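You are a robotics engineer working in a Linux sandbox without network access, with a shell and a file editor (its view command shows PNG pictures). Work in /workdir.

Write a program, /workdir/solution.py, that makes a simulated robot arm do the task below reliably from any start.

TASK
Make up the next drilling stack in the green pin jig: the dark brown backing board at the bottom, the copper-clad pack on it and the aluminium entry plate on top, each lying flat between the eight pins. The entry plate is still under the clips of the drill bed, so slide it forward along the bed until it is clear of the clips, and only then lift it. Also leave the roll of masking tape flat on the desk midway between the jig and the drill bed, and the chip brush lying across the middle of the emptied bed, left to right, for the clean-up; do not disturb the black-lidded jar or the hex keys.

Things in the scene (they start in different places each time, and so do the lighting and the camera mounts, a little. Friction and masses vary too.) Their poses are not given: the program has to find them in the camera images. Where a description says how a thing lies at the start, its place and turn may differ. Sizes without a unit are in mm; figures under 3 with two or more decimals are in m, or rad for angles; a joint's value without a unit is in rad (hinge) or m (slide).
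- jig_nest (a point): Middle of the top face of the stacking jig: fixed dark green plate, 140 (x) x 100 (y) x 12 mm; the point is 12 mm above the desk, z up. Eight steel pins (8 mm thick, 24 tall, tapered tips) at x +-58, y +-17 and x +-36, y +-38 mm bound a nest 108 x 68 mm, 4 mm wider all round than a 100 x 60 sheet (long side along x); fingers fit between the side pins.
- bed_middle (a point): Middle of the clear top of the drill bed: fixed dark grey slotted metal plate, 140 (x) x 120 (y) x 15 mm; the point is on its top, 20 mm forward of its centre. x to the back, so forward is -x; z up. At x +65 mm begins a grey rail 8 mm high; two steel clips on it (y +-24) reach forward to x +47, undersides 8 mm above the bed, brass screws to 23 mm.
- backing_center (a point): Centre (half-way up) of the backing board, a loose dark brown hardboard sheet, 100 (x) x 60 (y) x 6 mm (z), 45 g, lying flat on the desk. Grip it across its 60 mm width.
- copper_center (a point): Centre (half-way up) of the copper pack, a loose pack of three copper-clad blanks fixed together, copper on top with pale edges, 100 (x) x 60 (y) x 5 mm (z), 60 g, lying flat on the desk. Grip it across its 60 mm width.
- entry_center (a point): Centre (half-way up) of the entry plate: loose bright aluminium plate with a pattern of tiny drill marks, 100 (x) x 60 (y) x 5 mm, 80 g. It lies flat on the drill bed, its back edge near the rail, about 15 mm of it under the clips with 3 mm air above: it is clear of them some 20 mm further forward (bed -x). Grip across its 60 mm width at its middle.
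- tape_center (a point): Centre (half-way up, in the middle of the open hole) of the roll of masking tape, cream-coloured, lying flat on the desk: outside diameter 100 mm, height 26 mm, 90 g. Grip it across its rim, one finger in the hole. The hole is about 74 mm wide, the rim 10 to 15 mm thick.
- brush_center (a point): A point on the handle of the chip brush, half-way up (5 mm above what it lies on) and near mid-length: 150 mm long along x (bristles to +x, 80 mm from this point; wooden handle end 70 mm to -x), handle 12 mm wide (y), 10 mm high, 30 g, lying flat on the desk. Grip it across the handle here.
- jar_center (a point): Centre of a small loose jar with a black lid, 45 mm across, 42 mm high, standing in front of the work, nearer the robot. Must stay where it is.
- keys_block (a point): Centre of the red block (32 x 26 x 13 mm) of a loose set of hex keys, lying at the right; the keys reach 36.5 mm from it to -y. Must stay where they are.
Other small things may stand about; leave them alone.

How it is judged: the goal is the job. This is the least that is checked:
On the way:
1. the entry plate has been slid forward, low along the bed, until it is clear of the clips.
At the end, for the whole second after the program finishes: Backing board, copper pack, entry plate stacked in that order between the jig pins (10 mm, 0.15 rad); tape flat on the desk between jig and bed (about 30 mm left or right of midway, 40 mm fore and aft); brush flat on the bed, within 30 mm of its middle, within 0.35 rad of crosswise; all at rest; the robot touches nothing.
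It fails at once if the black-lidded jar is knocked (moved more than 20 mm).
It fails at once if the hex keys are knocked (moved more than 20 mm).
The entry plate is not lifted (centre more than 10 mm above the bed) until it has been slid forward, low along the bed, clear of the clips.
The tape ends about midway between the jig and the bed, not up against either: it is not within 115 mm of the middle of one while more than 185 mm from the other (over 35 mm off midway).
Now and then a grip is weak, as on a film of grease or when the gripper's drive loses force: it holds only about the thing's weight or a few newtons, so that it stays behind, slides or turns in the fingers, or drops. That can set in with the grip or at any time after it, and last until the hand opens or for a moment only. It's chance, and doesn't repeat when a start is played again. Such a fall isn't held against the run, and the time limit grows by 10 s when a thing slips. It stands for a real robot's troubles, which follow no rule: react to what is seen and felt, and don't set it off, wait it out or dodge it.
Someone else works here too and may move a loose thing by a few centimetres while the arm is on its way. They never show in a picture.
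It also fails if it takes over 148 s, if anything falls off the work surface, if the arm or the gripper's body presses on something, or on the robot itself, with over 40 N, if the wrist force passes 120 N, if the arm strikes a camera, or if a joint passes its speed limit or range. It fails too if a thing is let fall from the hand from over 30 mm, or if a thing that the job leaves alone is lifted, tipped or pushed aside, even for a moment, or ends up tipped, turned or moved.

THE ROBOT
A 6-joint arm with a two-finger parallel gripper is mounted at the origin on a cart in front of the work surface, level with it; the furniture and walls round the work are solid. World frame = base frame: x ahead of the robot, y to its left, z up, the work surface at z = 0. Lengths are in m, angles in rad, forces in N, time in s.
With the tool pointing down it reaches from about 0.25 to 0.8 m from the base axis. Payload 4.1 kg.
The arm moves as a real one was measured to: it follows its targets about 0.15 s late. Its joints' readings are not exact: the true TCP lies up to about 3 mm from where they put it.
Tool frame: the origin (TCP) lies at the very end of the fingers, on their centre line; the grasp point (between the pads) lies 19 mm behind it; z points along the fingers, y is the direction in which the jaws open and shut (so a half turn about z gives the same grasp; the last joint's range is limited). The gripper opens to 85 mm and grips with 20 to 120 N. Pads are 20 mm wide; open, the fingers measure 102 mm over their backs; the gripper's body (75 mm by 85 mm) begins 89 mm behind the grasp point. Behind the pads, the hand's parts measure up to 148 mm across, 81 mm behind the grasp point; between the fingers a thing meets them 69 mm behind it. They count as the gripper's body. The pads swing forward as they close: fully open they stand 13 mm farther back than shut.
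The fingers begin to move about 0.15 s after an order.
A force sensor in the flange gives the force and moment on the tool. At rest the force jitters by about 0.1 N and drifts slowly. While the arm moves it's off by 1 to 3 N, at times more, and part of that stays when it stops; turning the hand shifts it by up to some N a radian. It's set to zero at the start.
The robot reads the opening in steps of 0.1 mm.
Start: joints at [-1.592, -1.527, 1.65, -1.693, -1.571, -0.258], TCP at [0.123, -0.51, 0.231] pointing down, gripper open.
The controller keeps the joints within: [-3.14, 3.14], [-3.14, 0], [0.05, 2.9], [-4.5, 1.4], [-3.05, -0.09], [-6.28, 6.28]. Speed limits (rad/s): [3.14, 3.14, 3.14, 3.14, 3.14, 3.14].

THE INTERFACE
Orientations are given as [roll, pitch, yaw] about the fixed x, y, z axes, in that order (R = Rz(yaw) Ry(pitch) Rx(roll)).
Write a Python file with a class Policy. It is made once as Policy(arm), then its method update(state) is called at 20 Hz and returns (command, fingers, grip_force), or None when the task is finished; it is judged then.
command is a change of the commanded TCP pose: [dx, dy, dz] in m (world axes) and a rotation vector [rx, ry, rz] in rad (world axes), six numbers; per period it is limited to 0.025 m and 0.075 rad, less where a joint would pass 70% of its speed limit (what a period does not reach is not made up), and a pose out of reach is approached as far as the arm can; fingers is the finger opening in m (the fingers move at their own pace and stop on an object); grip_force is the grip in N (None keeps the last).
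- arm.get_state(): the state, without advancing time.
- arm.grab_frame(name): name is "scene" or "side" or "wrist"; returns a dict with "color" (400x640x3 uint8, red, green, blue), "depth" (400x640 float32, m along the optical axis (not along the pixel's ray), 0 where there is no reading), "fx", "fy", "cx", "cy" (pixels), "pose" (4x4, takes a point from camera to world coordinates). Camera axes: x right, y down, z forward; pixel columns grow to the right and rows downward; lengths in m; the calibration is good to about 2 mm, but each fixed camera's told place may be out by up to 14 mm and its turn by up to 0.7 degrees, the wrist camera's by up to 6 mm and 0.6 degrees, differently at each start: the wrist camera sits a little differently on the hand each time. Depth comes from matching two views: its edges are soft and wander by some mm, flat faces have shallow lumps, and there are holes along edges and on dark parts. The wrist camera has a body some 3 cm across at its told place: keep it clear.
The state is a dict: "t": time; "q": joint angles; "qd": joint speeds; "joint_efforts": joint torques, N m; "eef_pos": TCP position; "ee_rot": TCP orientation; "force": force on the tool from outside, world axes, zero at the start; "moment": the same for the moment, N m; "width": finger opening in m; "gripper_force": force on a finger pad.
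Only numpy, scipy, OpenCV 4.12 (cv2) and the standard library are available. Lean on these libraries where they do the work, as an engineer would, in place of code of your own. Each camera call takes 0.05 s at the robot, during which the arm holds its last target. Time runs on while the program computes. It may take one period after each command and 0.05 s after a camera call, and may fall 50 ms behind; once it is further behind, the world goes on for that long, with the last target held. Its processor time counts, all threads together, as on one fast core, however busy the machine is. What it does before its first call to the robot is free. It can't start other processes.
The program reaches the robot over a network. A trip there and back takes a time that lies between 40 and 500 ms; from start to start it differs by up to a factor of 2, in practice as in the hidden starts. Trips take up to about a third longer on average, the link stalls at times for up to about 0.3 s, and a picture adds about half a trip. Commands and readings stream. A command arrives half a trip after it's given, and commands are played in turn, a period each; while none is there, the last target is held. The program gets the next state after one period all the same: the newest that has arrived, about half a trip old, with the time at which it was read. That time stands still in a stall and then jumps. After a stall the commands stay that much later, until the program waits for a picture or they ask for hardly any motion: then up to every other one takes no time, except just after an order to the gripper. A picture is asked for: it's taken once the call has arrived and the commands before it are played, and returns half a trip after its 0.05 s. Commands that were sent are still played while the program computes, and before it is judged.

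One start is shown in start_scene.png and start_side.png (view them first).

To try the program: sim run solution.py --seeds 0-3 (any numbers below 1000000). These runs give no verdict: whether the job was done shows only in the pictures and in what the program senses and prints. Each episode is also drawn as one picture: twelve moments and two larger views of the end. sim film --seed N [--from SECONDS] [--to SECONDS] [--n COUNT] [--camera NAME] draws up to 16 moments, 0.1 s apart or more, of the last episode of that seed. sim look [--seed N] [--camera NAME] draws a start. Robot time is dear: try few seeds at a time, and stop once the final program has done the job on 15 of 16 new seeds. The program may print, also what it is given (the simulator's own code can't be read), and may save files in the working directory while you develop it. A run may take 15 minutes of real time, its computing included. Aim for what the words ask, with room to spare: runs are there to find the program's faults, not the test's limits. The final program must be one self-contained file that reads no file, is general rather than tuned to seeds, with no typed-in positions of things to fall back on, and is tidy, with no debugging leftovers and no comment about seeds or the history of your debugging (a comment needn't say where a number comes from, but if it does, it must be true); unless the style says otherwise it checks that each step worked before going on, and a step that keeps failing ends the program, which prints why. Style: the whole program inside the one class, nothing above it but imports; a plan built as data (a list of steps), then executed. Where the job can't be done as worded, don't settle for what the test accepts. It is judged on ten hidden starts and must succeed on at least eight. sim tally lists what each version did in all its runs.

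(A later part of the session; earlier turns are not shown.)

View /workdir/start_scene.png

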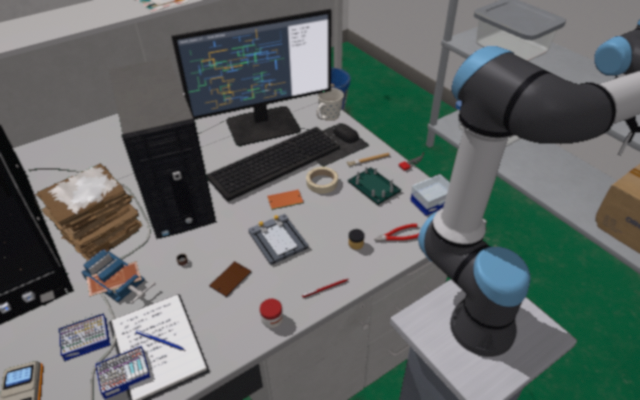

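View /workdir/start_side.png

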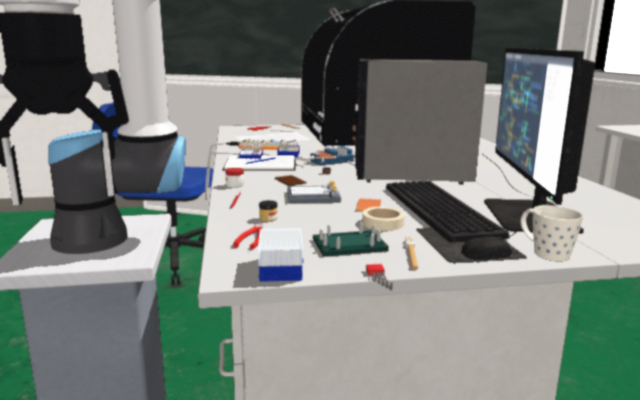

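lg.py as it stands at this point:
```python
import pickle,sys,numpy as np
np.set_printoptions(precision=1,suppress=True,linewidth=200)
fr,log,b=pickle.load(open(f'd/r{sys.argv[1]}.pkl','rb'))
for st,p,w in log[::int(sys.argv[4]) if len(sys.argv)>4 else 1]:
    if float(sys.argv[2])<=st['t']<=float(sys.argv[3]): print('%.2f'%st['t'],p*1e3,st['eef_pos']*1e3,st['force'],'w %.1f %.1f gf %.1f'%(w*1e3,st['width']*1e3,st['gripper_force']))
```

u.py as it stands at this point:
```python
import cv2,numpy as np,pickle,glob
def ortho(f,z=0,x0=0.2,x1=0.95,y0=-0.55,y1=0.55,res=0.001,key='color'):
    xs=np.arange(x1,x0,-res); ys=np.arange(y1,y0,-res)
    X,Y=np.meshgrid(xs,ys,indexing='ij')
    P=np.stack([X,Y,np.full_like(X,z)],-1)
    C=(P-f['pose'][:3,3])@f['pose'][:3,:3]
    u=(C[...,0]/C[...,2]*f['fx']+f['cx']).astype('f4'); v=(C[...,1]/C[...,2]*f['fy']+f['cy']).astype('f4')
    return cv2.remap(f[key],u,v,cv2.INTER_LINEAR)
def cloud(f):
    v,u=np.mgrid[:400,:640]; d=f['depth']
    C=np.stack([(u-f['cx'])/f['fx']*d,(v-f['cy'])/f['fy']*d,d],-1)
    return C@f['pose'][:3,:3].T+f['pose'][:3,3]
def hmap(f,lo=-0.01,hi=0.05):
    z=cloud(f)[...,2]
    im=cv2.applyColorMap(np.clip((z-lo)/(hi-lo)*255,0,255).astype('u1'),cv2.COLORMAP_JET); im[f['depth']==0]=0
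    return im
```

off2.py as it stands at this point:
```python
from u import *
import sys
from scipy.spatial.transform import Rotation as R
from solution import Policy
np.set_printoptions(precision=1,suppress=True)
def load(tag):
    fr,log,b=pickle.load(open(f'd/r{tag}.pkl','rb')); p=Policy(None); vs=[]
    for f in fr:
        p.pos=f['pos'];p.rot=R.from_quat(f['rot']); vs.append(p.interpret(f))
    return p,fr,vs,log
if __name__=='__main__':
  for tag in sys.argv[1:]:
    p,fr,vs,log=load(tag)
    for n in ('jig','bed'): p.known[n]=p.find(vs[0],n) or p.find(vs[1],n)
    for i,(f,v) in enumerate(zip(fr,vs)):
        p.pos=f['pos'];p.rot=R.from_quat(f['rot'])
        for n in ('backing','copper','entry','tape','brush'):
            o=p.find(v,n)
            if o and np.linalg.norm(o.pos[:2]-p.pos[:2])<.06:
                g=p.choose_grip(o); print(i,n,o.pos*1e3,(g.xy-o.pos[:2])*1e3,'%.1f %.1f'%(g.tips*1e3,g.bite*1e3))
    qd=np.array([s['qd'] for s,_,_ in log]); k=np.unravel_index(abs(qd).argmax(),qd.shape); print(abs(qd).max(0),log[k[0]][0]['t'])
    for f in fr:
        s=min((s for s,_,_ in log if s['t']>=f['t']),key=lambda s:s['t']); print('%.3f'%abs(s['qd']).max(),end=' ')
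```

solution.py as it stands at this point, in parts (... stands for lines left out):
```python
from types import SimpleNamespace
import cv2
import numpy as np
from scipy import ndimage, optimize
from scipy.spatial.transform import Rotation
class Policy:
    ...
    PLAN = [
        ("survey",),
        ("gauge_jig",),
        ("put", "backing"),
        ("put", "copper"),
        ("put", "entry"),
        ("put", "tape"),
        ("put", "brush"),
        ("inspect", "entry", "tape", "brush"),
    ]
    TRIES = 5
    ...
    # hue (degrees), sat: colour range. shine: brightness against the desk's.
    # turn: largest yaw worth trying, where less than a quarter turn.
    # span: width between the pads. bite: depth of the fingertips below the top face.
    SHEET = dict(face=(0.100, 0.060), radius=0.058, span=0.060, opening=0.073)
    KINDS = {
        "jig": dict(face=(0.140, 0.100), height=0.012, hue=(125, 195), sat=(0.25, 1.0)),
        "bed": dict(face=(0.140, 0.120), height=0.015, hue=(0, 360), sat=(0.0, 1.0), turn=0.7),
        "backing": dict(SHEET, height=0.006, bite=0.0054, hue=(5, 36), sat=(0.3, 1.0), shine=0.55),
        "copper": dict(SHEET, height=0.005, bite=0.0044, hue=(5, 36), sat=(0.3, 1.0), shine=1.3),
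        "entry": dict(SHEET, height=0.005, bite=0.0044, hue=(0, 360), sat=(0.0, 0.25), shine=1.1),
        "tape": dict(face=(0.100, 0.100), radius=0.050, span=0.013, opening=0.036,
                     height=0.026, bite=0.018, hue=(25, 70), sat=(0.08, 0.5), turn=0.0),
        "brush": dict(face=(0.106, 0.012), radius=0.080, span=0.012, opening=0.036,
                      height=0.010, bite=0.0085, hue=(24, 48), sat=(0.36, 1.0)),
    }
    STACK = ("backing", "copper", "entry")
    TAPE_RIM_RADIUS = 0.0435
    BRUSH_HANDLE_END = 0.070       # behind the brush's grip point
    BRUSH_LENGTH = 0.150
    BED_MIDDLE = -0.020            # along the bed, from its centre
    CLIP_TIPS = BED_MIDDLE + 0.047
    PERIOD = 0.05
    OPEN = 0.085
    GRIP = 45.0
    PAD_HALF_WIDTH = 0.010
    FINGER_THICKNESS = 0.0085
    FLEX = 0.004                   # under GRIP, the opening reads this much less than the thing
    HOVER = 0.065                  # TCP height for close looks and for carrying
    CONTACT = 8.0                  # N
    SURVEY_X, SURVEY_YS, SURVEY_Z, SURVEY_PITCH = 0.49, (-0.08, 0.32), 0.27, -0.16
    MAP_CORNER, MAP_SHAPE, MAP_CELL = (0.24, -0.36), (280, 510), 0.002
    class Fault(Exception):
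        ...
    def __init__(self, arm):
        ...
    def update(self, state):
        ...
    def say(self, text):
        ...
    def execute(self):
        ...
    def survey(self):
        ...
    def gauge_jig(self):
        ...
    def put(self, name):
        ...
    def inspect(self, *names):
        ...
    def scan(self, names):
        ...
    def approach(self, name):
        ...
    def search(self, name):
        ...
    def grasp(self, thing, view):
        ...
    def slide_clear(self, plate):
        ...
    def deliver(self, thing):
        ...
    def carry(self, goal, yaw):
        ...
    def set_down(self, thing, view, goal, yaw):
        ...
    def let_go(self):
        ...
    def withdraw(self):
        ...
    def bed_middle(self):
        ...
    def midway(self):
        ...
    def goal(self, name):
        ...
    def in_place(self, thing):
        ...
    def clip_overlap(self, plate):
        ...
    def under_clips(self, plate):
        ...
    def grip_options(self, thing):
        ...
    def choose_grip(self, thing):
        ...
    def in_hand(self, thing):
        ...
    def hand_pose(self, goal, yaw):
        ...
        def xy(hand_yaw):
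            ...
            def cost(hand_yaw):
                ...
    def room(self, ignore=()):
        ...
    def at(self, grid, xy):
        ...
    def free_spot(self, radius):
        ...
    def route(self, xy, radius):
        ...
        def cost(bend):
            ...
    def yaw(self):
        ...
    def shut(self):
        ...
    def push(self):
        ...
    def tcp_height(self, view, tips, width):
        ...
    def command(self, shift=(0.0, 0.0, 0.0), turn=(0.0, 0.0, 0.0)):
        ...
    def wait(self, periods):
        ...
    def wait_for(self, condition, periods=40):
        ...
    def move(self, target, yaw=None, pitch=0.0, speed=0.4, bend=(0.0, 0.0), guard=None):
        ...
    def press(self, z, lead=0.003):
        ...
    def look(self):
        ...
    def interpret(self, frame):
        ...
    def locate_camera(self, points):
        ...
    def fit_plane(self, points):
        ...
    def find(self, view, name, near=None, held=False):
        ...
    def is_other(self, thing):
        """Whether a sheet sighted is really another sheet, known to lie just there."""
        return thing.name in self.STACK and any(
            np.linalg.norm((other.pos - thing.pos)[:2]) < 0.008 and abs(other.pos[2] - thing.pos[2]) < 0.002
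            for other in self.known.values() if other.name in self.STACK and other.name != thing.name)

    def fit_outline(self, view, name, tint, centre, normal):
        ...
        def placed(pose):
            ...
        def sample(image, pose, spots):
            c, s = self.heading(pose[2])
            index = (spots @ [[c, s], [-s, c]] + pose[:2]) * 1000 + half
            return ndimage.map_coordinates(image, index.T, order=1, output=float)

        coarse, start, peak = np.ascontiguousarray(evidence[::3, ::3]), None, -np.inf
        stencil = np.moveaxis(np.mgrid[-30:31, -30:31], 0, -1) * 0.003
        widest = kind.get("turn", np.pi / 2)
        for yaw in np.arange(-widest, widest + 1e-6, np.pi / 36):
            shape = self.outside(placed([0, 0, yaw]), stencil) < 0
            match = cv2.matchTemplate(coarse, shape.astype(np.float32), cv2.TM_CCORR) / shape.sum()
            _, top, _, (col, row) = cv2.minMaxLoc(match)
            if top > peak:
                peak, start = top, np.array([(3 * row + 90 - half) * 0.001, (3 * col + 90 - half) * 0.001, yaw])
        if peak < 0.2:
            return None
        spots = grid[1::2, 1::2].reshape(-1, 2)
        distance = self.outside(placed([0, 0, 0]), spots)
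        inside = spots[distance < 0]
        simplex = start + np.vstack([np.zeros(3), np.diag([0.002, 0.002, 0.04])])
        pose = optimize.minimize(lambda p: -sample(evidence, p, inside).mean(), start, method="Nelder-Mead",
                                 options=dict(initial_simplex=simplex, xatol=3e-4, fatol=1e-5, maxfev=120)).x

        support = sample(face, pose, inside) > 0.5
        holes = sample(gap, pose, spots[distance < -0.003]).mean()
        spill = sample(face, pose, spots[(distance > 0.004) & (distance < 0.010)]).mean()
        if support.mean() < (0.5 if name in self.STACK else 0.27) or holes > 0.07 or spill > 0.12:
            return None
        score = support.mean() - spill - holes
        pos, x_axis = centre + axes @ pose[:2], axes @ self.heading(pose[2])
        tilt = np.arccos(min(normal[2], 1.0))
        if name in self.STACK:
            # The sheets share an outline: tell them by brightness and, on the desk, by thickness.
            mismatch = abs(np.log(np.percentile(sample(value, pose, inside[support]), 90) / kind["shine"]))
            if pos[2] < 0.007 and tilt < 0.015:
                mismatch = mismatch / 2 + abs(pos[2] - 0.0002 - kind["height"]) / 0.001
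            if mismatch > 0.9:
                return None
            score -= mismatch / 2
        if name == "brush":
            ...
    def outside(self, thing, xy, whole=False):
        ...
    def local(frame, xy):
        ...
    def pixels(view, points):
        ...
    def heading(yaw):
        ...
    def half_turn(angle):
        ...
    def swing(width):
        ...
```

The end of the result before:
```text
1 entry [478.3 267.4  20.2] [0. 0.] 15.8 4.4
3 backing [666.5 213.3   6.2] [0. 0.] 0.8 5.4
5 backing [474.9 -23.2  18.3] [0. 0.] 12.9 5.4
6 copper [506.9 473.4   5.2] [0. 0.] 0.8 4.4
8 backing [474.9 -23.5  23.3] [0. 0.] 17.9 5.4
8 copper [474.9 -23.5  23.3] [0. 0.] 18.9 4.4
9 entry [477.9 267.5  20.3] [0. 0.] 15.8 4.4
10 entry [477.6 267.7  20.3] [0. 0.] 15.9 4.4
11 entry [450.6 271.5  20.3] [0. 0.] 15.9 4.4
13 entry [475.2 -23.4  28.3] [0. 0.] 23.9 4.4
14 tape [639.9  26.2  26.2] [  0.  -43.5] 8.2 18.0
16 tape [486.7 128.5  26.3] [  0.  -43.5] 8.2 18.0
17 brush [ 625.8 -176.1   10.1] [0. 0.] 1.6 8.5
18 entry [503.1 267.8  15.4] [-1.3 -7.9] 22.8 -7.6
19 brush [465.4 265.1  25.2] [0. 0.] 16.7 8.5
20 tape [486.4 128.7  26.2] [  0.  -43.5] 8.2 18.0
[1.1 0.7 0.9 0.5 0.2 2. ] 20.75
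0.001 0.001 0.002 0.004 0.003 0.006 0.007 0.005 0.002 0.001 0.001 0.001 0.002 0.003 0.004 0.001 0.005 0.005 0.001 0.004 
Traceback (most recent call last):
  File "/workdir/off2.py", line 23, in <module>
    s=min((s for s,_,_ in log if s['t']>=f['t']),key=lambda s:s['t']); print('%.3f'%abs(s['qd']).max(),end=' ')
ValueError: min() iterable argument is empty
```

```bash
cd /workdir; cat > ed.py <<'E'
s=open('solution.py').read()
def rep(a,b):
    global s
    assert s.count(a)==1,(s.count(a),a)
    s=s.replace(a,b)
rep('''        """Whether a sheet sighted is really another sheet, known to lie just there."""
        return thing.name in self.STACK and any(
            np.linalg.norm((other.pos - thing.pos)[:2]) < 0.008 and abs(other.pos[2] - thing.pos[2]) < 0.002
            for other in self.known.values() if other.name in self.STACK and other.name != thing.name)
''','''        """Whether a sheet sighted is really the top of something else, known to lie just there."""
        return thing.name in self.STACK and any(
            self.outside(other, thing.pos[:2]) < 0 and abs(other.pos[2] - thing.pos[2]) < 0.002
            for other in self.known.values() if other.name != thing.name)
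''')
open('solution.py','w').write(s)
E
python3 ed.py; rm d/q* d/p*; cat solution.py devtail.py > dev.py; time sim run dev.py --seeds 2-7
```

```text
seed 2: ran (76.57 s, 2.62 s of it while the program computed)
  peaks (forces smoothed over 0.04 s; joint_speed as a share of its limit): {'wrist_N': 39.7, 'joint_speed': 0.54}; upsets: ['backing_board was moved 19 mm at 7.9 s']
  printed:
    [  4.5 s] survey: done
    [ 10.1 s] gauge_jig: done
    [ 22.3 s] put backing: done
    [ 28.5 s] put copper: it slipped from the fingers
    [ 38.1 s] put copper: done
    [ 49.3 s] put entry: done
    [ 62.1 s] put tape: done
    [ 72.4 s] put brush: done
    [ 75.0 s] inspect entry tape brush: done
    tag 74011 cam [ 5.5 -1.6  0. ] bias 0.6
    final: backing [-0.9  0.4  0.3] -0.3 | copper [-0.8  0.   0.3] -0.1 | entry [-0.5 -0.9  0.3] 0.1 | tape [-0.5  0.1  0.3] 0.0 | brush [-0.6 -0.6  0.1] 0.0 tape-mid [-0.7  0.5] room 44
seed 3: ran (62.69 s, 2.29 s of it while the program computed)
  peaks (forces smoothed over 0.04 s; joint_speed as a share of its limit): {'wrist_N': 42.33, 'joint_speed': 0.4}; upsets: ['backing_board was moved 25 mm at 6.4 s']
  printed:
    [  4.4 s] survey: done
    [ 10.0 s] gauge_jig: done
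    [ 18.4 s] backing is askew in the hand: laying it down for a new grip
    [ 25.2 s] put backing: it does not lie where it should yet
    [ 28.0 s] put backing: it slipped from the fingers
    [ 32.4 s] backing is askew in the hand: laying it down for a new grip
    [ 39.1 s] put backing: it does not lie where it should yet
    [ 43.4 s] backing is askew in the hand: laying it down for a new grip
    [ 50.1 s] put backing: it does not lie where it should yet
    [ 54.4 s] backing is askew in the hand: laying it down for a new grip
    [ 61.2 s] put backing: it does not lie where it should yet
    [ 61.2 s] giving up: 'put backing' failed 5 times
    tag 67191 cam [-0.   0.2  0. ] bias -3.1
    final: backing [ 30.5 123.6 -11.7] 0.6 | copper [223.5 177.  -17.8] -75.8 | entry [-13.3 325.3  -7.8] 6.6 | tape [ 176.7 -111.1    0. ] 0.0 | brush [ -5.  178.7 -14.7] 7.5 tape-mid [157.4 -90.9] room 23
seed 4: ran (65.63 s, 2.49 s of it while the program computed)
  peaks (forces smoothed over 0.04 s; joint_speed as a share of its limit): {'wrist_N': 22.57, 'joint_speed': 0.53}
  printed:
    [  4.5 s] survey: done
    [  8.2 s] gauge_jig: done
    [ 19.6 s] put backing: done
    [ 29.3 s] put copper: done
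    [ 40.1 s] put entry: done
    [ 51.1 s] put tape: done
    [ 61.5 s] put brush: done
    [ 64.1 s] inspect entry tape brush: done
    tag 52153 cam [-0.9 -0.2  0. ] bias 4.5
    final: backing [-0.6  0.5  0.2] -0.4 | copper [-0.7 -0.2  0.3] -0.0 | entry [-0.3  0.2  0.3] 0.1 | tape [1.5 0.6 0.2] 0.0 | brush [-0.8 -0.9  0.1] -0.1 tape-mid [1.5 1.5] room 49
seed 5: ran (68.23 s, 2.62 s of it while the program computed)
  peaks (forces smoothed over 0.04 s; joint_speed as a share of its limit): {'wrist_N': 32.53, 'joint_speed': 0.56}
  printed:
    [  4.5 s] survey: done
    [  8.7 s] gauge_jig: done
    [ 20.1 s] put backing: done
    [ 30.0 s] put copper: done
    [ 40.9 s] put entry: done
    [ 53.3 s] put tape: done
    [ 64.1 s] put brush: done
    [ 66.7 s] inspect entry tape brush: done
    tag 71397 cam [-3.2 -2.2  0. ] bias 2.2
    final: backing [-0.2  0.4  0.3] -0.3 | copper [-0.3 -0.1  0.3] 0.1 | entry [-0.5  0.8  0.3] 0.2 | tape [-1.5 -0.2  0.2] 0.0 | brush [-0.6 -0.5  0.2] 0.1 tape-mid [-1.8  0.2] room 10
seed 6: ran (68.33 s, 2.56 s of it while the program computed)
  peaks (forces smoothed over 0.04 s; joint_speed as a share of its limit): {'wrist_N': 32.95, 'joint_speed': 0.62}
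  printed:
    [  4.5 s] survey: done
    [ 10.2 s] gauge_jig: done
    [ 22.2 s] put backing: done
    [ 32.5 s] put copper: done
    [ 43.2 s] put entry: done
    [ 54.2 s] put tape: done
    [ 64.4 s] put brush: done
    [ 66.8 s] inspect entry tape brush: done
    tag 15913 cam [ 1.5 -2.5  0. ] bias -4.6
    final: backing [-0.5 -0.6  0.3] 0.3 | copper [-0.3  0.2  0.3] -0.1 | entry [-0.4 -0.2  0.3] 0.3 | tape [-0.9  0.   0.3] 0.0 | brush [-0.2 -0.4  0.1] -0.5 tape-mid [-0.5  0.1] room 12
seed 7: ran (71.13 s, 2.5 s of it while the program computed)
  peaks (forces smoothed over 0.04 s; joint_speed as a share of its limit): {'wrist_N': 33.78, 'joint_speed': 0.52}
  printed:
    [  4.5 s] survey: done
    [ 10.3 s] gauge_jig: done
    [ 21.9 s] put backing: done
    [ 32.6 s] put copper: done
    [ 43.9 s] put entry: done
    [ 55.6 s] put tape: done
    [ 67.0 s] put brush: done
    [ 69.6 s] inspect entry tape brush: done
    tag 35739 cam [1.6 0.9 0. ] bias -1.8
    final: backing [-0.4 -0.4  0.2] -0.1 | copper [-0.3 -0.3  0.3] -0.1 | entry [-0.3 -0.5  0.2] -0.2 | tape [ 0.2 -0.1  0.3] 0.0 | brush [-0.8 -1.6  0.1] -0.5 tape-mid [-0.7  0.6] room 49
seed 2 drawn, picture: /workdir/pics/film_13_2.png
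seed 3 drawn, picture: /workdir/pics/film_13_3.png
seed 4 drawn, picture: /workdir/pics/film_13_4.png
seed 5 drawn, picture: /workdir/pics/film_13_5.png
seed 6 drawn, picture: /workdir/pics/film_13_6.png
seed 7 drawn, picture: /workdir/pics/film_13_7.png
6 run

real	2m32.968s
user	0m0.021s
sys	0m0.017s
```

```bash
cd /workdir; cat d/r67191.txt | tail -n +15; cat d/r74011.txt | tail -n +15| head -24; python3 lg.py 67191 12 17 2; cat > fr.py <<'E'
from u import *
import sys
fr,log,b=pickle.load(open(f'd/r{sys.argv[1]}.pkl','rb'))
ims=[np.hstack([fr[int(i)]['color'][...,::-1],hmap(fr[int(i)],-.01,.09)]) for i in sys.argv[2:]]
cv2.imwrite('t.png',np.vstack(ims))
E
python3 fr.py 67191 3 4 5 6
```

View /workdir/t.png

```text
  4.4 >> survey: done
  7.1 #2 jig [467.2 -53.2  12.4] 0.0 t0.0 s0.88
 10.0 >> gauge_jig: done
 12.5 #3 backing [ 642.5 -155.2    6.2] -83.5 t0.0 s0.90
 13.3 #4 backing [ 642.7 -155.     6.2] -83.6 t0.1 s0.97
      grip off [0. 0.] yaw 1.68 tips 0.8 bite 5.3
      gripped w 56.2 f 47.6 push [-1.8  1.1 10.1]
 18.4 #5 backing* NONE
 18.4 >> backing is askew in the hand: laying it down for a new grip
 19.8 #6 backing* NONE
 25.2 #7 backing [498.2  72.8   6.3] 0.0 t0.1 s0.69
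 25.2 >> put backing: it does not lie where it should yet
 25.7 #8 backing [498.2  72.5   6.2] 0.0 t0.0 s0.70
      grip off [0. 0.] yaw 0.00 tips 0.8 bite 5.4
      gripped w 56.5 f 44.6 push [-4.6  0.  15.7]
 28.0 >> put backing: it slipped from the fingers
 28.7 #9 backing [498.1  73.4   6.2] 0.0 t0.0 s0.70
      grip off [0. 0.] yaw 0.00 tips 0.8 bite 5.4
      gripped w 56.5 f 44.6 push [-5.   0.1 16.7]
 32.4 #10 backing* NONE
 32.4 >> backing is askew in the hand: laying it down for a new grip
 33.7 #11 backing* NONE
 39.1 #12 backing [497.8  70.5   6.3] 0.0 t0.1 s0.69
 39.1 >> put backing: it does not lie where it should yet
 39.7 #13 backing [497.8  70.4   6.3] 0.0 t0.0 s0.70
      grip off [0. 0.] yaw 0.00 tips 0.8 bite 5.4
      gripped w 56.5 f 44.6 push [-4.8  0.3 16.2]
 43.4 #14 backing* NONE
 43.4 >> backing is askew in the hand: laying it down for a new grip
 44.7 #15 backing* NONE
 50.1 #16 backing [498.3  70.4   6.2] -0.0 t0.0 s0.70
 50.1 >> put backing: it does not lie where it should yet
 50.7 #17 backing [498.3  70.5   6.3] 0.0 t0.0 s0.69
      grip off [0. 0.] yaw 0.00 tips 0.8 bite 5.4
      gripped w 56.5 f 44.7 push [-5.1  0.6 16.3]
 54.4 #18 backing* NONE
 54.4 >> backing is askew in the hand: laying it down for a new grip
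 55.6 #19 backing* NONE
 61.2 #20 backing [497.7  70.4   6.3] 0.6 t0.1 s0.69
 61.2 >> put backing: it does not lie where it should yet
 61.2 >> giving up: 'put backing' failed 5 times
  4.5 >> survey: done
  7.3 #2 jig [474.  -78.4  12.4] -6.1 t0.0 s0.88
 10.1 >> gauge_jig: done
 12.9 #3 backing [ 674.2 -153.     6.2] -82.7 t0.0 s0.91
 13.7 #4 backing [ 674.3 -153.     6.1] -82.8 t0.1 s0.90
      grip off [0. 0.] yaw 1.70 tips 0.9 bite 5.2
      gripped w 56.1 f 48.1 push [-1.1  0.4  9.3]
 19.2 #5 backing* [474.7 -77.4  73.1] -5.9 t0.3 s0.88
 22.3 #6 backing [473.1 -78.   18.3] -6.4 t0.1 s0.91
 22.3 >> put backing: done
 25.4 #7 copper [677.2  51.1   5.2] -72.4 t0.1 s0.92
      grip off [0. 0.] yaw 1.88 tips 0.8 bite 4.3
      gripped w 55.9 f 48.3 push [-0.8  0.5  9.4]
 28.5 >> put copper: it slipped from the fingers
 29.3 #8 copper [671.4  47.6   5.2] -70.5 t0.1 s0.93
      grip off [0. 0.] yaw 1.91 tips 0.8 bite 4.3
      gripped w 55.9 f 48.2 push [-0.6  1.2  9.6]
 35.1 #9 copper* [474.3 -77.   72.2] -6.2 t0.3 s0.88
 38.1 #10 copper [473.3 -78.3  23.3] -6.2 t0.0 s0.90
 38.1 >> put copper: done
 40.0 #11 entry [497.2 255.3  20.3] -2.3 t0.1 s0.81
 40.0 #11 bed [506.5 248.8  15.3] -2.2 t0.0 s0.36
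      grip off [0. 0.] yaw -0.04 tips 15.8 bite 4.4
      gripped w 56.2 f 46.6 push [-1.7  0.  11.4]
12.02 [ 655.4 -175.    65. ] [ 640.5 -165.4   65. ] [-2.1 -2.  -0.6] w 73.0 73.0 gf 0.0
12.12 [ 655.6 -175.2   65. ] [ 647.3 -169.8   65. ] [-2.1 -1.5 -0.2] w 73.0 73.0 gf 0.0
12.22 [ 655.6 -175.2   65. ] [ 651.8 -172.7   65. ] [-2.7 -2.   0. ] w 73.0 73.0 gf 0.0
12.32 [ 655.6 -175.2   65. ] [ 654.3 -174.3   65. ] [-1.9 -2.  -0.4] w 73.0 73.0 gf 0.0
12.65 [ 652.3 -170.2   65. ] [ 655.6 -175.2   65. ] [-2.5 -1.7 -0.7] w 73.0 73.0 gf 0.0
12.76 [ 645.8 -160.2   65. ] [ 655.6 -175.    65. ] [-2.6 -1.8 -0.5] w 73.0 73.0 gf 0.0
12.86 [ 642.5 -155.2   65. ] [ 654.  -172.8   64.9] [-1.8 -2.6 -0.7] w 73.0 73.0 gf 0.0
12.96 [ 642.5 -155.2   65. ] [ 649.5 -166.    64.9] [-1.1 -2.3 -0.4] w 73.0 73.0 gf 0.0
13.05 [ 642.5 -155.2   65. ] [ 645.4 -159.5   65. ] [-2.  -1.6 -0.5] w 73.0 73.0 gf 0.0
13.16 [ 642.5 -155.2   63.4] [ 643.3 -156.3   65.1] [-2.  -2.1 -0.5] w 73.0 73.0 gf 0.0
13.47 [ 642.6 -155.1   52.4] [ 642.5 -155.2   65. ] [-1.9 -2.5 -0.6] w 73.0 73.0 gf 0.0
13.57 [ 642.7 -155.    38.8] [ 642.6 -155.2   64.4] [-2.1 -2.1 -0.3] w 73.0 73.0 gf 0.0
13.68 [ 642.7 -155.    32.7] [ 642.8 -155.2   58.4] [-2.  -2.2  1. ] w 73.0 73.0 gf 0.0
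13.78 [ 642.7 -155.    26.6] [ 642.8 -155.1   48.4] [-2.  -2.6  0.8] w 73.0 73.0 gf 0.0
13.88 [ 642.7 -155.    12.9] [ 642.6 -155.    37.8] [-2.3 -2.3 -0.5] w 73.0 73.0 gf 0.0
13.98 [ 642.7 -155.     2. ] [ 642.8 -155.    31.7] [-2.6 -1.8  0.7] w 73.0 73.0 gf 0.0
14.08 [ 642.7 -155.     0.3] [ 642.9 -155.    22.1] [-3.  -1.6  0.5] w 73.0 73.0 gf 0.0
14.18 [ 642.7 -155.     0.3] [ 642.8 -155.    11.4] [-1.7 -2.3 -0.5] w 73.0 73.0 gf 0.0
14.28 [ 642.7 -155.     0.3] [ 642.6 -154.9    3.7] [-2.1 -1.7 -1. ] w 73.0 73.0 gf 0.0
14.38 [ 642.7 -155.    -1.7] [ 642.6 -154.9    1.1] [-1.8 -2.  -0.1] w 73.0 73.0 gf 0.0
14.48 [ 642.7 -155.    -2.5] [ 642.7 -154.9    0.5] [-2.  -2.1 -0.1] w 73.0 73.0 gf 0.0
14.58 [ 642.7 -155.    -2.6] [ 642.7 -155.    -0.5] [-2.2 -2.1  0.1] w 73.0 73.0 gf 0.0
14.68 [ 642.7 -155.    -2.6] [ 642.7 -154.9   -1.7] [-2.5 -2.1 -0.3] w 73.0 73.0 gf 0.0
14.78 [ 642.7 -155.    -2.6] [ 642.7 -155.    -2.4] [-2.4 -2.1 -0.3] w 48.0 73.0 gf 0.0
14.88 [ 642.7 -155.    -2.6] [ 642.7 -155.    -2.5] [-2.6 -1.8 -0.2] w 48.0 73.0 gf 0.0
14.93 [ 642.7 -155.    -2.6] [ 642.7 -155.    -2.6] [-2.3 -2.  -0. ] w 48.0 73.0 gf 0.0
14.93 [ 642.7 -155.    -2.6] [ 642.7 -155.    -2.6] [-2.3 -2.  -0. ] w 48.0 73.0 gf 0.0
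15.18 [ 642.7 -155.    -2.6] [ 643.2 -155.1   -1.7] [-3.8 -1.   9.8] w 48.0 56.2 gf 47.6
15.28 [ 642.7 -155.    -1.2] [ 643.2 -155.1   -1.7] [-3.7 -1.   9.7] w 48.0 56.2 gf 47.6
15.38 [ 642.7 -155.     9.1] [ 643.1 -155.1   -1.7] [-3.6 -1.2  9.9] w 48.0 56.2 gf 47.6
15.48 [ 642.7 -155.    26.4] [ 643.2 -155.1   -1.7] [-3.7 -1.   9.6] w 48.0 56.2 gf 47.6
15.58 [ 642.7 -155.    45.2] [ 643.1 -155.1   -1.6] [-1.4 -1.8  3.6] w 48.0 56.2 gf 47.1
15.68 [ 642.7 -155.    59.6] [ 642.5 -154.9    0.9] [-1.5 -1.8 -2.2] w 48.0 56.1 gf 47.8
15.78 [ 642.7 -155.    65. ] [ 642.5 -154.9   11. ] [-1.7 -2.2 -2.2] w 48.0 56.1 gf 47.8
15.88 [ 642. -154.   65.] [ 642.7 -154.9   26.9] [-2.  -2.3 -1.8] w 48.0 56.1 gf 47.8
15.97 [ 639.8 -151.3   65. ] [ 642.9 -155.    42.7] [-1.2 -3.  -1.4] w 48.0 56.1 gf 47.8
16.08 [ 636.3 -147.    65. ] [ 643.  -155.1   57. ] [-2.3 -1.7 -1.5] w 48.0 56.1 gf 47.8
16.18 [ 631.2 -141.2   65. ] [ 642.8 -154.9   62.8] [-1.6 -2.6 -0.7] w 48.0 56.1 gf 47.8
16.27 [ 624.8 -134.2   65. ] [ 641.9 -153.9   64.3] [-1.7 -2.  -0.5] w 48.0 56.1 gf 47.8
16.38 [ 617.1 -126.3   65. ] [ 639.6 -151.2   64.8] [-1.8 -3.  -0.7] w 48.0 56.1 gf 47.8
16.48 [ 608.1 -117.8   65. ] [ 635.8 -146.6   64.9] [-1.5 -2.5 -1.4] w 48.0 56.1 gf 47.8
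16.58 [ 597.9 -109.1   65. ] [ 630.9 -140.9   64.9] [-2.1 -1.8 -0.7] w 48.0 56.1 gf 47.8
16.68 [ 586.7 -100.5   65. ] [ 624.5 -134.    65. ] [-1.3 -2.5 -0.9] w 48.0 56.1 gf 47.8
16.78 [574.6 -92.3  65. ] [ 616.8 -126.2   65. ] [-1.1 -1.7 -1.1] w 48.0 56.1 gf 47.8
16.88 [561.9 -84.7  65. ] [ 607.9 -117.9   65. ] [-1.8 -1.1 -1.7] w 48.0 56.1 gf 47.8
16.98 [548.9 -77.9  65. ] [ 598.7 -110.    65. ] [-1.7 -1.2 -0.6] w 48.0 56.1 gf 47.8
```

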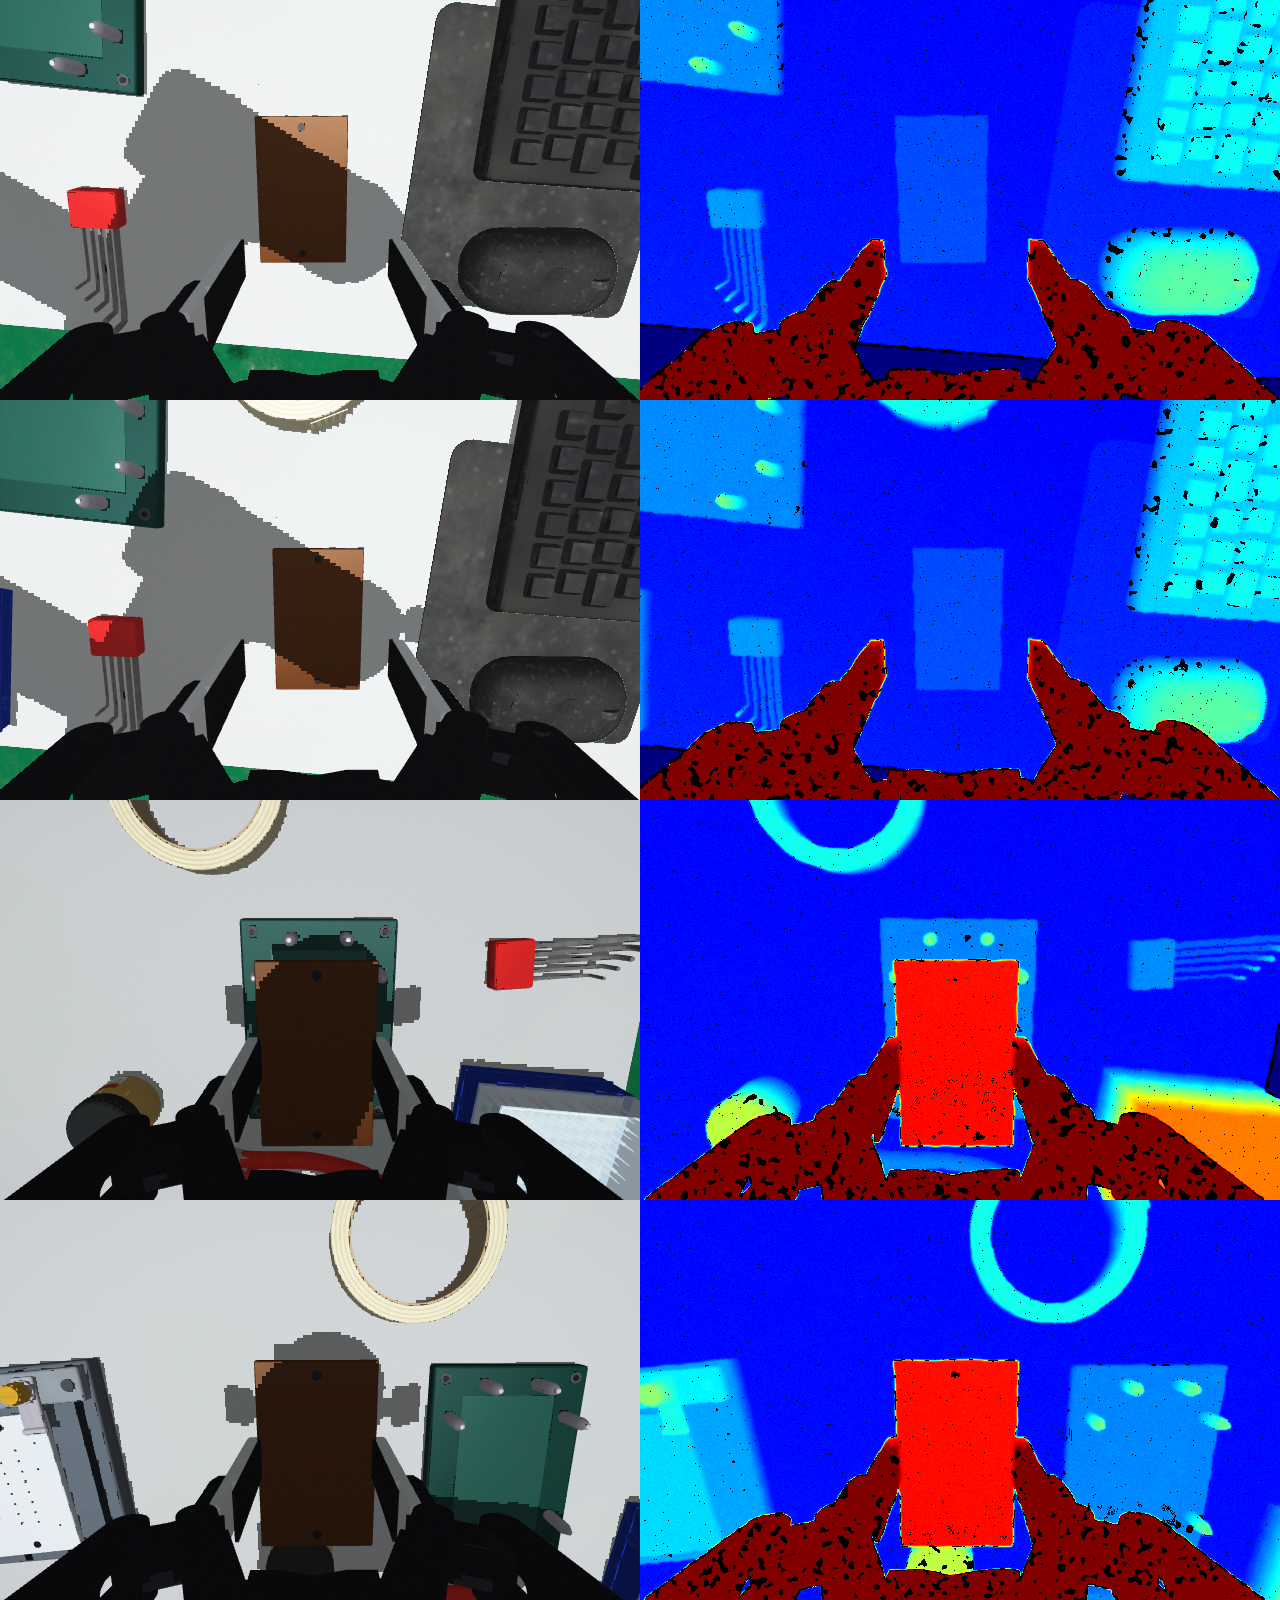

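```bash
cd /workdir; cat > ed.py <<'E'
s=open('solution.py').read()
def rep(a,b):
    global s
    assert s.count(a)==1,(s.count(a),a)
    s=s.replace(a,b)
rep('''            mismatch = abs(np.log(np.percentile(sample(value, pose, inside[support]), 90) / kind["shine"]))
            if pos[2] < 0.007 and tilt < 0.015:
                mismatch = mismatch / 2 + abs(pos[2] - 0.0002 - kind["height"]) / 0.001
            if mismatch > 0.9:
                return None
            score -= mismatch / 2
''','''            # Shadow and glare change the brightness a lot, so it only sways the choice.
            score -= abs(np.log(np.percentile(sample(value, pose, inside[support]), 90) / kind["shine"])) / 4
            if pos[2] < 0.007 and tilt < 0.015:
                misfit = abs(pos[2] - 0.0002 - kind["height"]) / 0.001
                if misfit > 0.75:
                    return None
                score -= misfit / 2
''')
rep('''hue=(5, 36), sat=(0.3, 1.0), shine=0.55''','''hue=(5, 40), sat=(0.26, 1.0), shine=0.55''')
rep('''hue=(5, 36), sat=(0.3, 1.0), shine=1.3''','''hue=(5, 58), sat=(0.26, 1.0), shine=1.3''')
rep('''hue=(25, 70), sat=(0.08, 0.5), turn=0.0''','''hue=(0, 360), sat=(0.0, 0.5), shine=1.3, turn=0.0''')
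rep('''hue=(24, 48), sat=(0.36, 1.0)''','''hue=(24, 58), sat=(0.3, 1.0)''')
open('solution.py','w').write(s)
E
python3 ed.py
cat > off3.py <<'E'
from off2 import *
import time
for tag in sys.argv[1:]:
    p,fr,vs,log=load(tag); print('==',tag)
    for i,(f,v) in enumerate(zip(fr,vs)):
        if i>7: break
        p.pos=f['pos'];p.rot=R.from_quat(f['rot']); t=time.process_time()
        out=[p.find(v,n) for n in p.KINDS]; t=time.process_time()-t
        out+=[p.find(v,'backing',p.pos,True)]
        print(i,'%.2f'%t,' | '.join('%s %s s%.2f'%(o.name,(o.pos*1e3).round(),o.score) for o in out if o))
E
OMP_NUM_THREADS=1 OPENBLAS_NUM_THREADS=1 python3 off3.py 67191 52153 15913
cat > inj.py <<'E'


Dev = Policy
class Policy(Dev):
    """dev only: lets go mid-carry to imitate a slip"""
    def __init__(s, arm):
        super().__init__(arm); s.open_n=0; s.todo=None
    def update(s, st):
        r=super().update(st)
        if r is None: return r
        if s.todo is None and 'brush' in s.known:
            rng=np.random.default_rng(int(s.known['jig'].pos[0]*1e6))
            s.todo={n:rng.uniform(*RANGE) for n in rng.permutation(NAMES)[:COUNT]}; print(s.todo)
        if s.held is not None and s.todo and s.held.name in s.todo and s.pos[2]>0.06:
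            x,y,_=s.held.pose; c=s.pos[:2]+x*s.heading(s.yaw())+y*s.heading(s.yaw()+np.pi/2)
            if np.linalg.norm(c-s.goal(s.held.name)[0][:2])<s.todo[s.held.name]:
                del s.todo[s.held.name]; s.open_n=3; s.w=st['width']+0.009; s.say('INJECT')
        if s.open_n: s.open_n-=1; return r[0],s.w,r[2]
        return r
NAMES=['backing','copper','entry','tape','brush']; COUNT=3; RANGE=(0.01,0.12)
E
cat solution.py devtail.py inj.py > devi.py; sim run devi.py --seeds 3-4
```

```text
== 67191
0 0.42 jig [466. -53.  12.] s0.88 | bed [465. 270.  15.] s0.32 | backing [ 656. -175.    6.] s0.96 | copper [688. 123.   5.] s0.93 | entry [454. 272.  20.] s0.85 | tape [611.  15.  26.] s0.75
1 0.58 jig [470. -52.  12.] s0.62 | bed [467. 271.  16.] s0.38 | backing [624. 669.  28.] s0.39 | copper [691. 124.   5.] s0.95 | entry [457. 274.  20.] s0.82 | tape [615.  17.  26.] s0.81 | brush [442. 448.  10.] s0.62
2 0.12 jig [467. -53.  12.] s0.88 | tape [613.  14.  26.] s0.35
3 0.26 backing [ 643. -155.    6.] s0.90
4 0.23 jig [466. -54.  13.] s0.43 | backing [ 643. -155.    6.] s0.98
5 0.09 tape [613.  14.  26.] s0.34 | backing [468. -53.  73.] s0.69
6 0.22 jig [468. -52.  12.] s0.71 | entry [456. 272.  20.] s0.68 | tape [614.  15.  26.] s0.51 | backing [498.  72.  73.] s0.71
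7 0.26 jig [468. -52.  12.] s0.68 | backing [498.  73.   6.] s0.69 | entry [456. 272.  20.] s0.62 | tape [614.  16.  26.] s0.50
== 52153
0 0.43 jig [548. 288.  12.] s0.68 | bed [523. -51.  15.] s0.40 | backing [ 645. -178.    6.] s0.95 | entry [514. -43.  20.] s0.87 | tape [665. -45.  26.] s0.74 | brush [669. 226.  10.] s0.84
1 0.54 jig [552. 288.  12.] s0.88 | backing [623. 671.  28.] s0.47 | copper [509. 462.   5.] s0.93 | entry [519. -42.  20.] s0.83 | tape [670. -44.  26.] s0.46 | brush [674. 228.  10.] s0.82
2 0.21 jig [552. 288.  12.] s0.89 | copper [508. 462.   5.] s0.95 | brush [674. 227.  10.] s0.93
3 0.23 backing [ 642. -181.    6.] s0.94 | tape [662. -48.  26.] s0.63
4 0.21 copper [508. 462.   5.] s0.94 | brush [674. 226.  10.] s0.97 | backing [552. 288.  73.] s0.89
5 0.29 jig [552. 288.  12.] s0.42 | backing [552. 288.  18.] s0.92 | copper [508. 462.   5.] s0.94 | brush [674. 226.  10.] s0.95
6 0.08 copper [511. 461.   5.] s0.95
7 0.12 brush [674. 226.  10.] s0.97 | backing [552. 289.  72.] s0.80
== 15913
0 0.49 jig [514. -55.  12.] s0.89 | bed [495. 271.  15.] s0.29 | copper [ 656. -184.    5.] s0.90 | entry [484. 264.  20.] s0.89 | tape [654. 197.  26.] s0.81 | brush [664.  23.  10.] s0.87
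1 0.53 jig [519. -54.  12.] s0.53 | bed [498. 272.  15.] s0.41 | backing [412. 418.   6.] s0.52 | copper [624. 670.  28.] s0.42 | entry [488. 265.  20.] s0.85 | tape [658. 199.  26.] s0.79 | brush [668.  25.  10.] s0.90
2 0.19 jig [516. -56.  12.] s0.88 | brush [667.  20.  10.] s0.42
3 0.23 bed [500. 269.  15.] s0.27 | backing [413. 415.   6.] s0.95 | entry [482. 300.  15.] s0.44
4 0.17 brush [667.  20.  10.] s0.36 | backing [516. -54.  73.] s0.91
5 0.24 jig [516. -56.  12.] s0.43 | backing [515. -57.  18.] s0.95 | copper [515. -57.  18.] s0.73 | brush [667.  20.  10.] s0.36
6 0.23 backing [512. -58.  18.] s0.49 | copper [ 653. -186.    5.] s0.97
7 0.12 brush [667.  20.  10.] s0.36 | backing [516. -55.  72.] s0.76
seed 3: ran (100.2 s, 3.5 s of it while the program computed)
  peaks (forces smoothed over 0.04 s; joint_speed as a share of its limit): {'wrist_N': 36.48, 'joint_speed': 0.6}; upsets: ['backing_board was moved 25 mm at 6.3 s']
  printed:
    [  4.4 s] survey: done
    {np.str_('backing'): 0.11438624504642918, np.str_('copper'): 0.1192078095418221, np.str_('entry'): 0.027193674400959107}
    [ 10.0 s] gauge_jig: done
    [ 16.8 s] INJECT
    [ 17.5 s] put backing: it slipped from the fingers
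    [ 30.1 s] put backing: done
    [ 35.6 s] INJECT
    [ 36.1 s] put copper: it slipped from the fingers
    [ 45.0 s] copper is askew in the hand: laying it down for a new grip
    [ 49.4 s] put copper: it does not lie where it should yet
    [ 56.6 s] put copper: done
    [ 63.9 s] INJECT
    [ 64.3 s] put entry: it slipped from the fingers
    [ 74.6 s] put entry: done
    [ 86.0 s] put tape: done
    [ 96.2 s] put brush: done
    [ 98.6 s] inspect entry tape brush: done
    tag 67356 cam [-0.   0.2  0. ] bias -3.1
    final: backing [0.4 0.4 0.3] -0.5 | copper [-0.8 -0.3  0.3] 0.8 | entry [-0.8  0.4  0.3] 0.8 | tape [-0.5 -1.5  0.2] 0.0 | brush [-0.5 -0.7  0.1] 0.2 tape-mid [25.8  0.3] room 12
seed 4: ran (99.39 s, 3.54 s of it while the program computed)
  peaks (forces smoothed over 0.04 s; joint_speed as a share of its limit): {'wrist_N': 27.94, 'joint_speed': 0.53}
  printed:
    [  4.5 s] survey: done
    {np.str_('brush'): 0.06717920749590331, np.str_('entry'): 0.03688880272218824, np.str_('copper'): 0.06630154930477981}
    [  8.3 s] gauge_jig: done
    [ 19.7 s] put backing: done
    [ 25.5 s] INJECT
    [ 26.1 s] put copper: it slipped from the fingers
    [ 36.9 s] put copper: done
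    [ 44.1 s] INJECT
    [ 44.6 s] put entry: it slipped from the fingers
    [ 48.8 s] entry is askew in the hand: laying it down for a new grip
    [ 54.0 s] put entry: it does not lie where it should yet
    [ 61.1 s] put entry: done
    [ 72.3 s] put tape: done
    [ 77.9 s] put brush: it slipped from the fingers
    [ 82.7 s] INJECT
    [ 83.3 s] put brush: it slipped from the fingers
    [ 95.3 s] put brush: done
    [ 97.8 s] inspect entry tape brush: done
    tag 52202 cam [-0.9 -0.2  0. ] bias 4.5
    final: backing [-0.5  0.2  0.3] 0.2 | copper [-0.6 -0.2  0.3] 0.4 | entry [-0.6  2.1  0.2] -0.1 | tape [ 1.4 -0.2  0.2] 0.0 | brush [-0.8 -3.   0.1] -0.2 tape-mid [1.9 0.5] room 52
seed 3 drawn, picture: /workdir/pics/film_15_3.png
seed 4 drawn, picture: /workdir/pics/film_15_4.png
2 run
```

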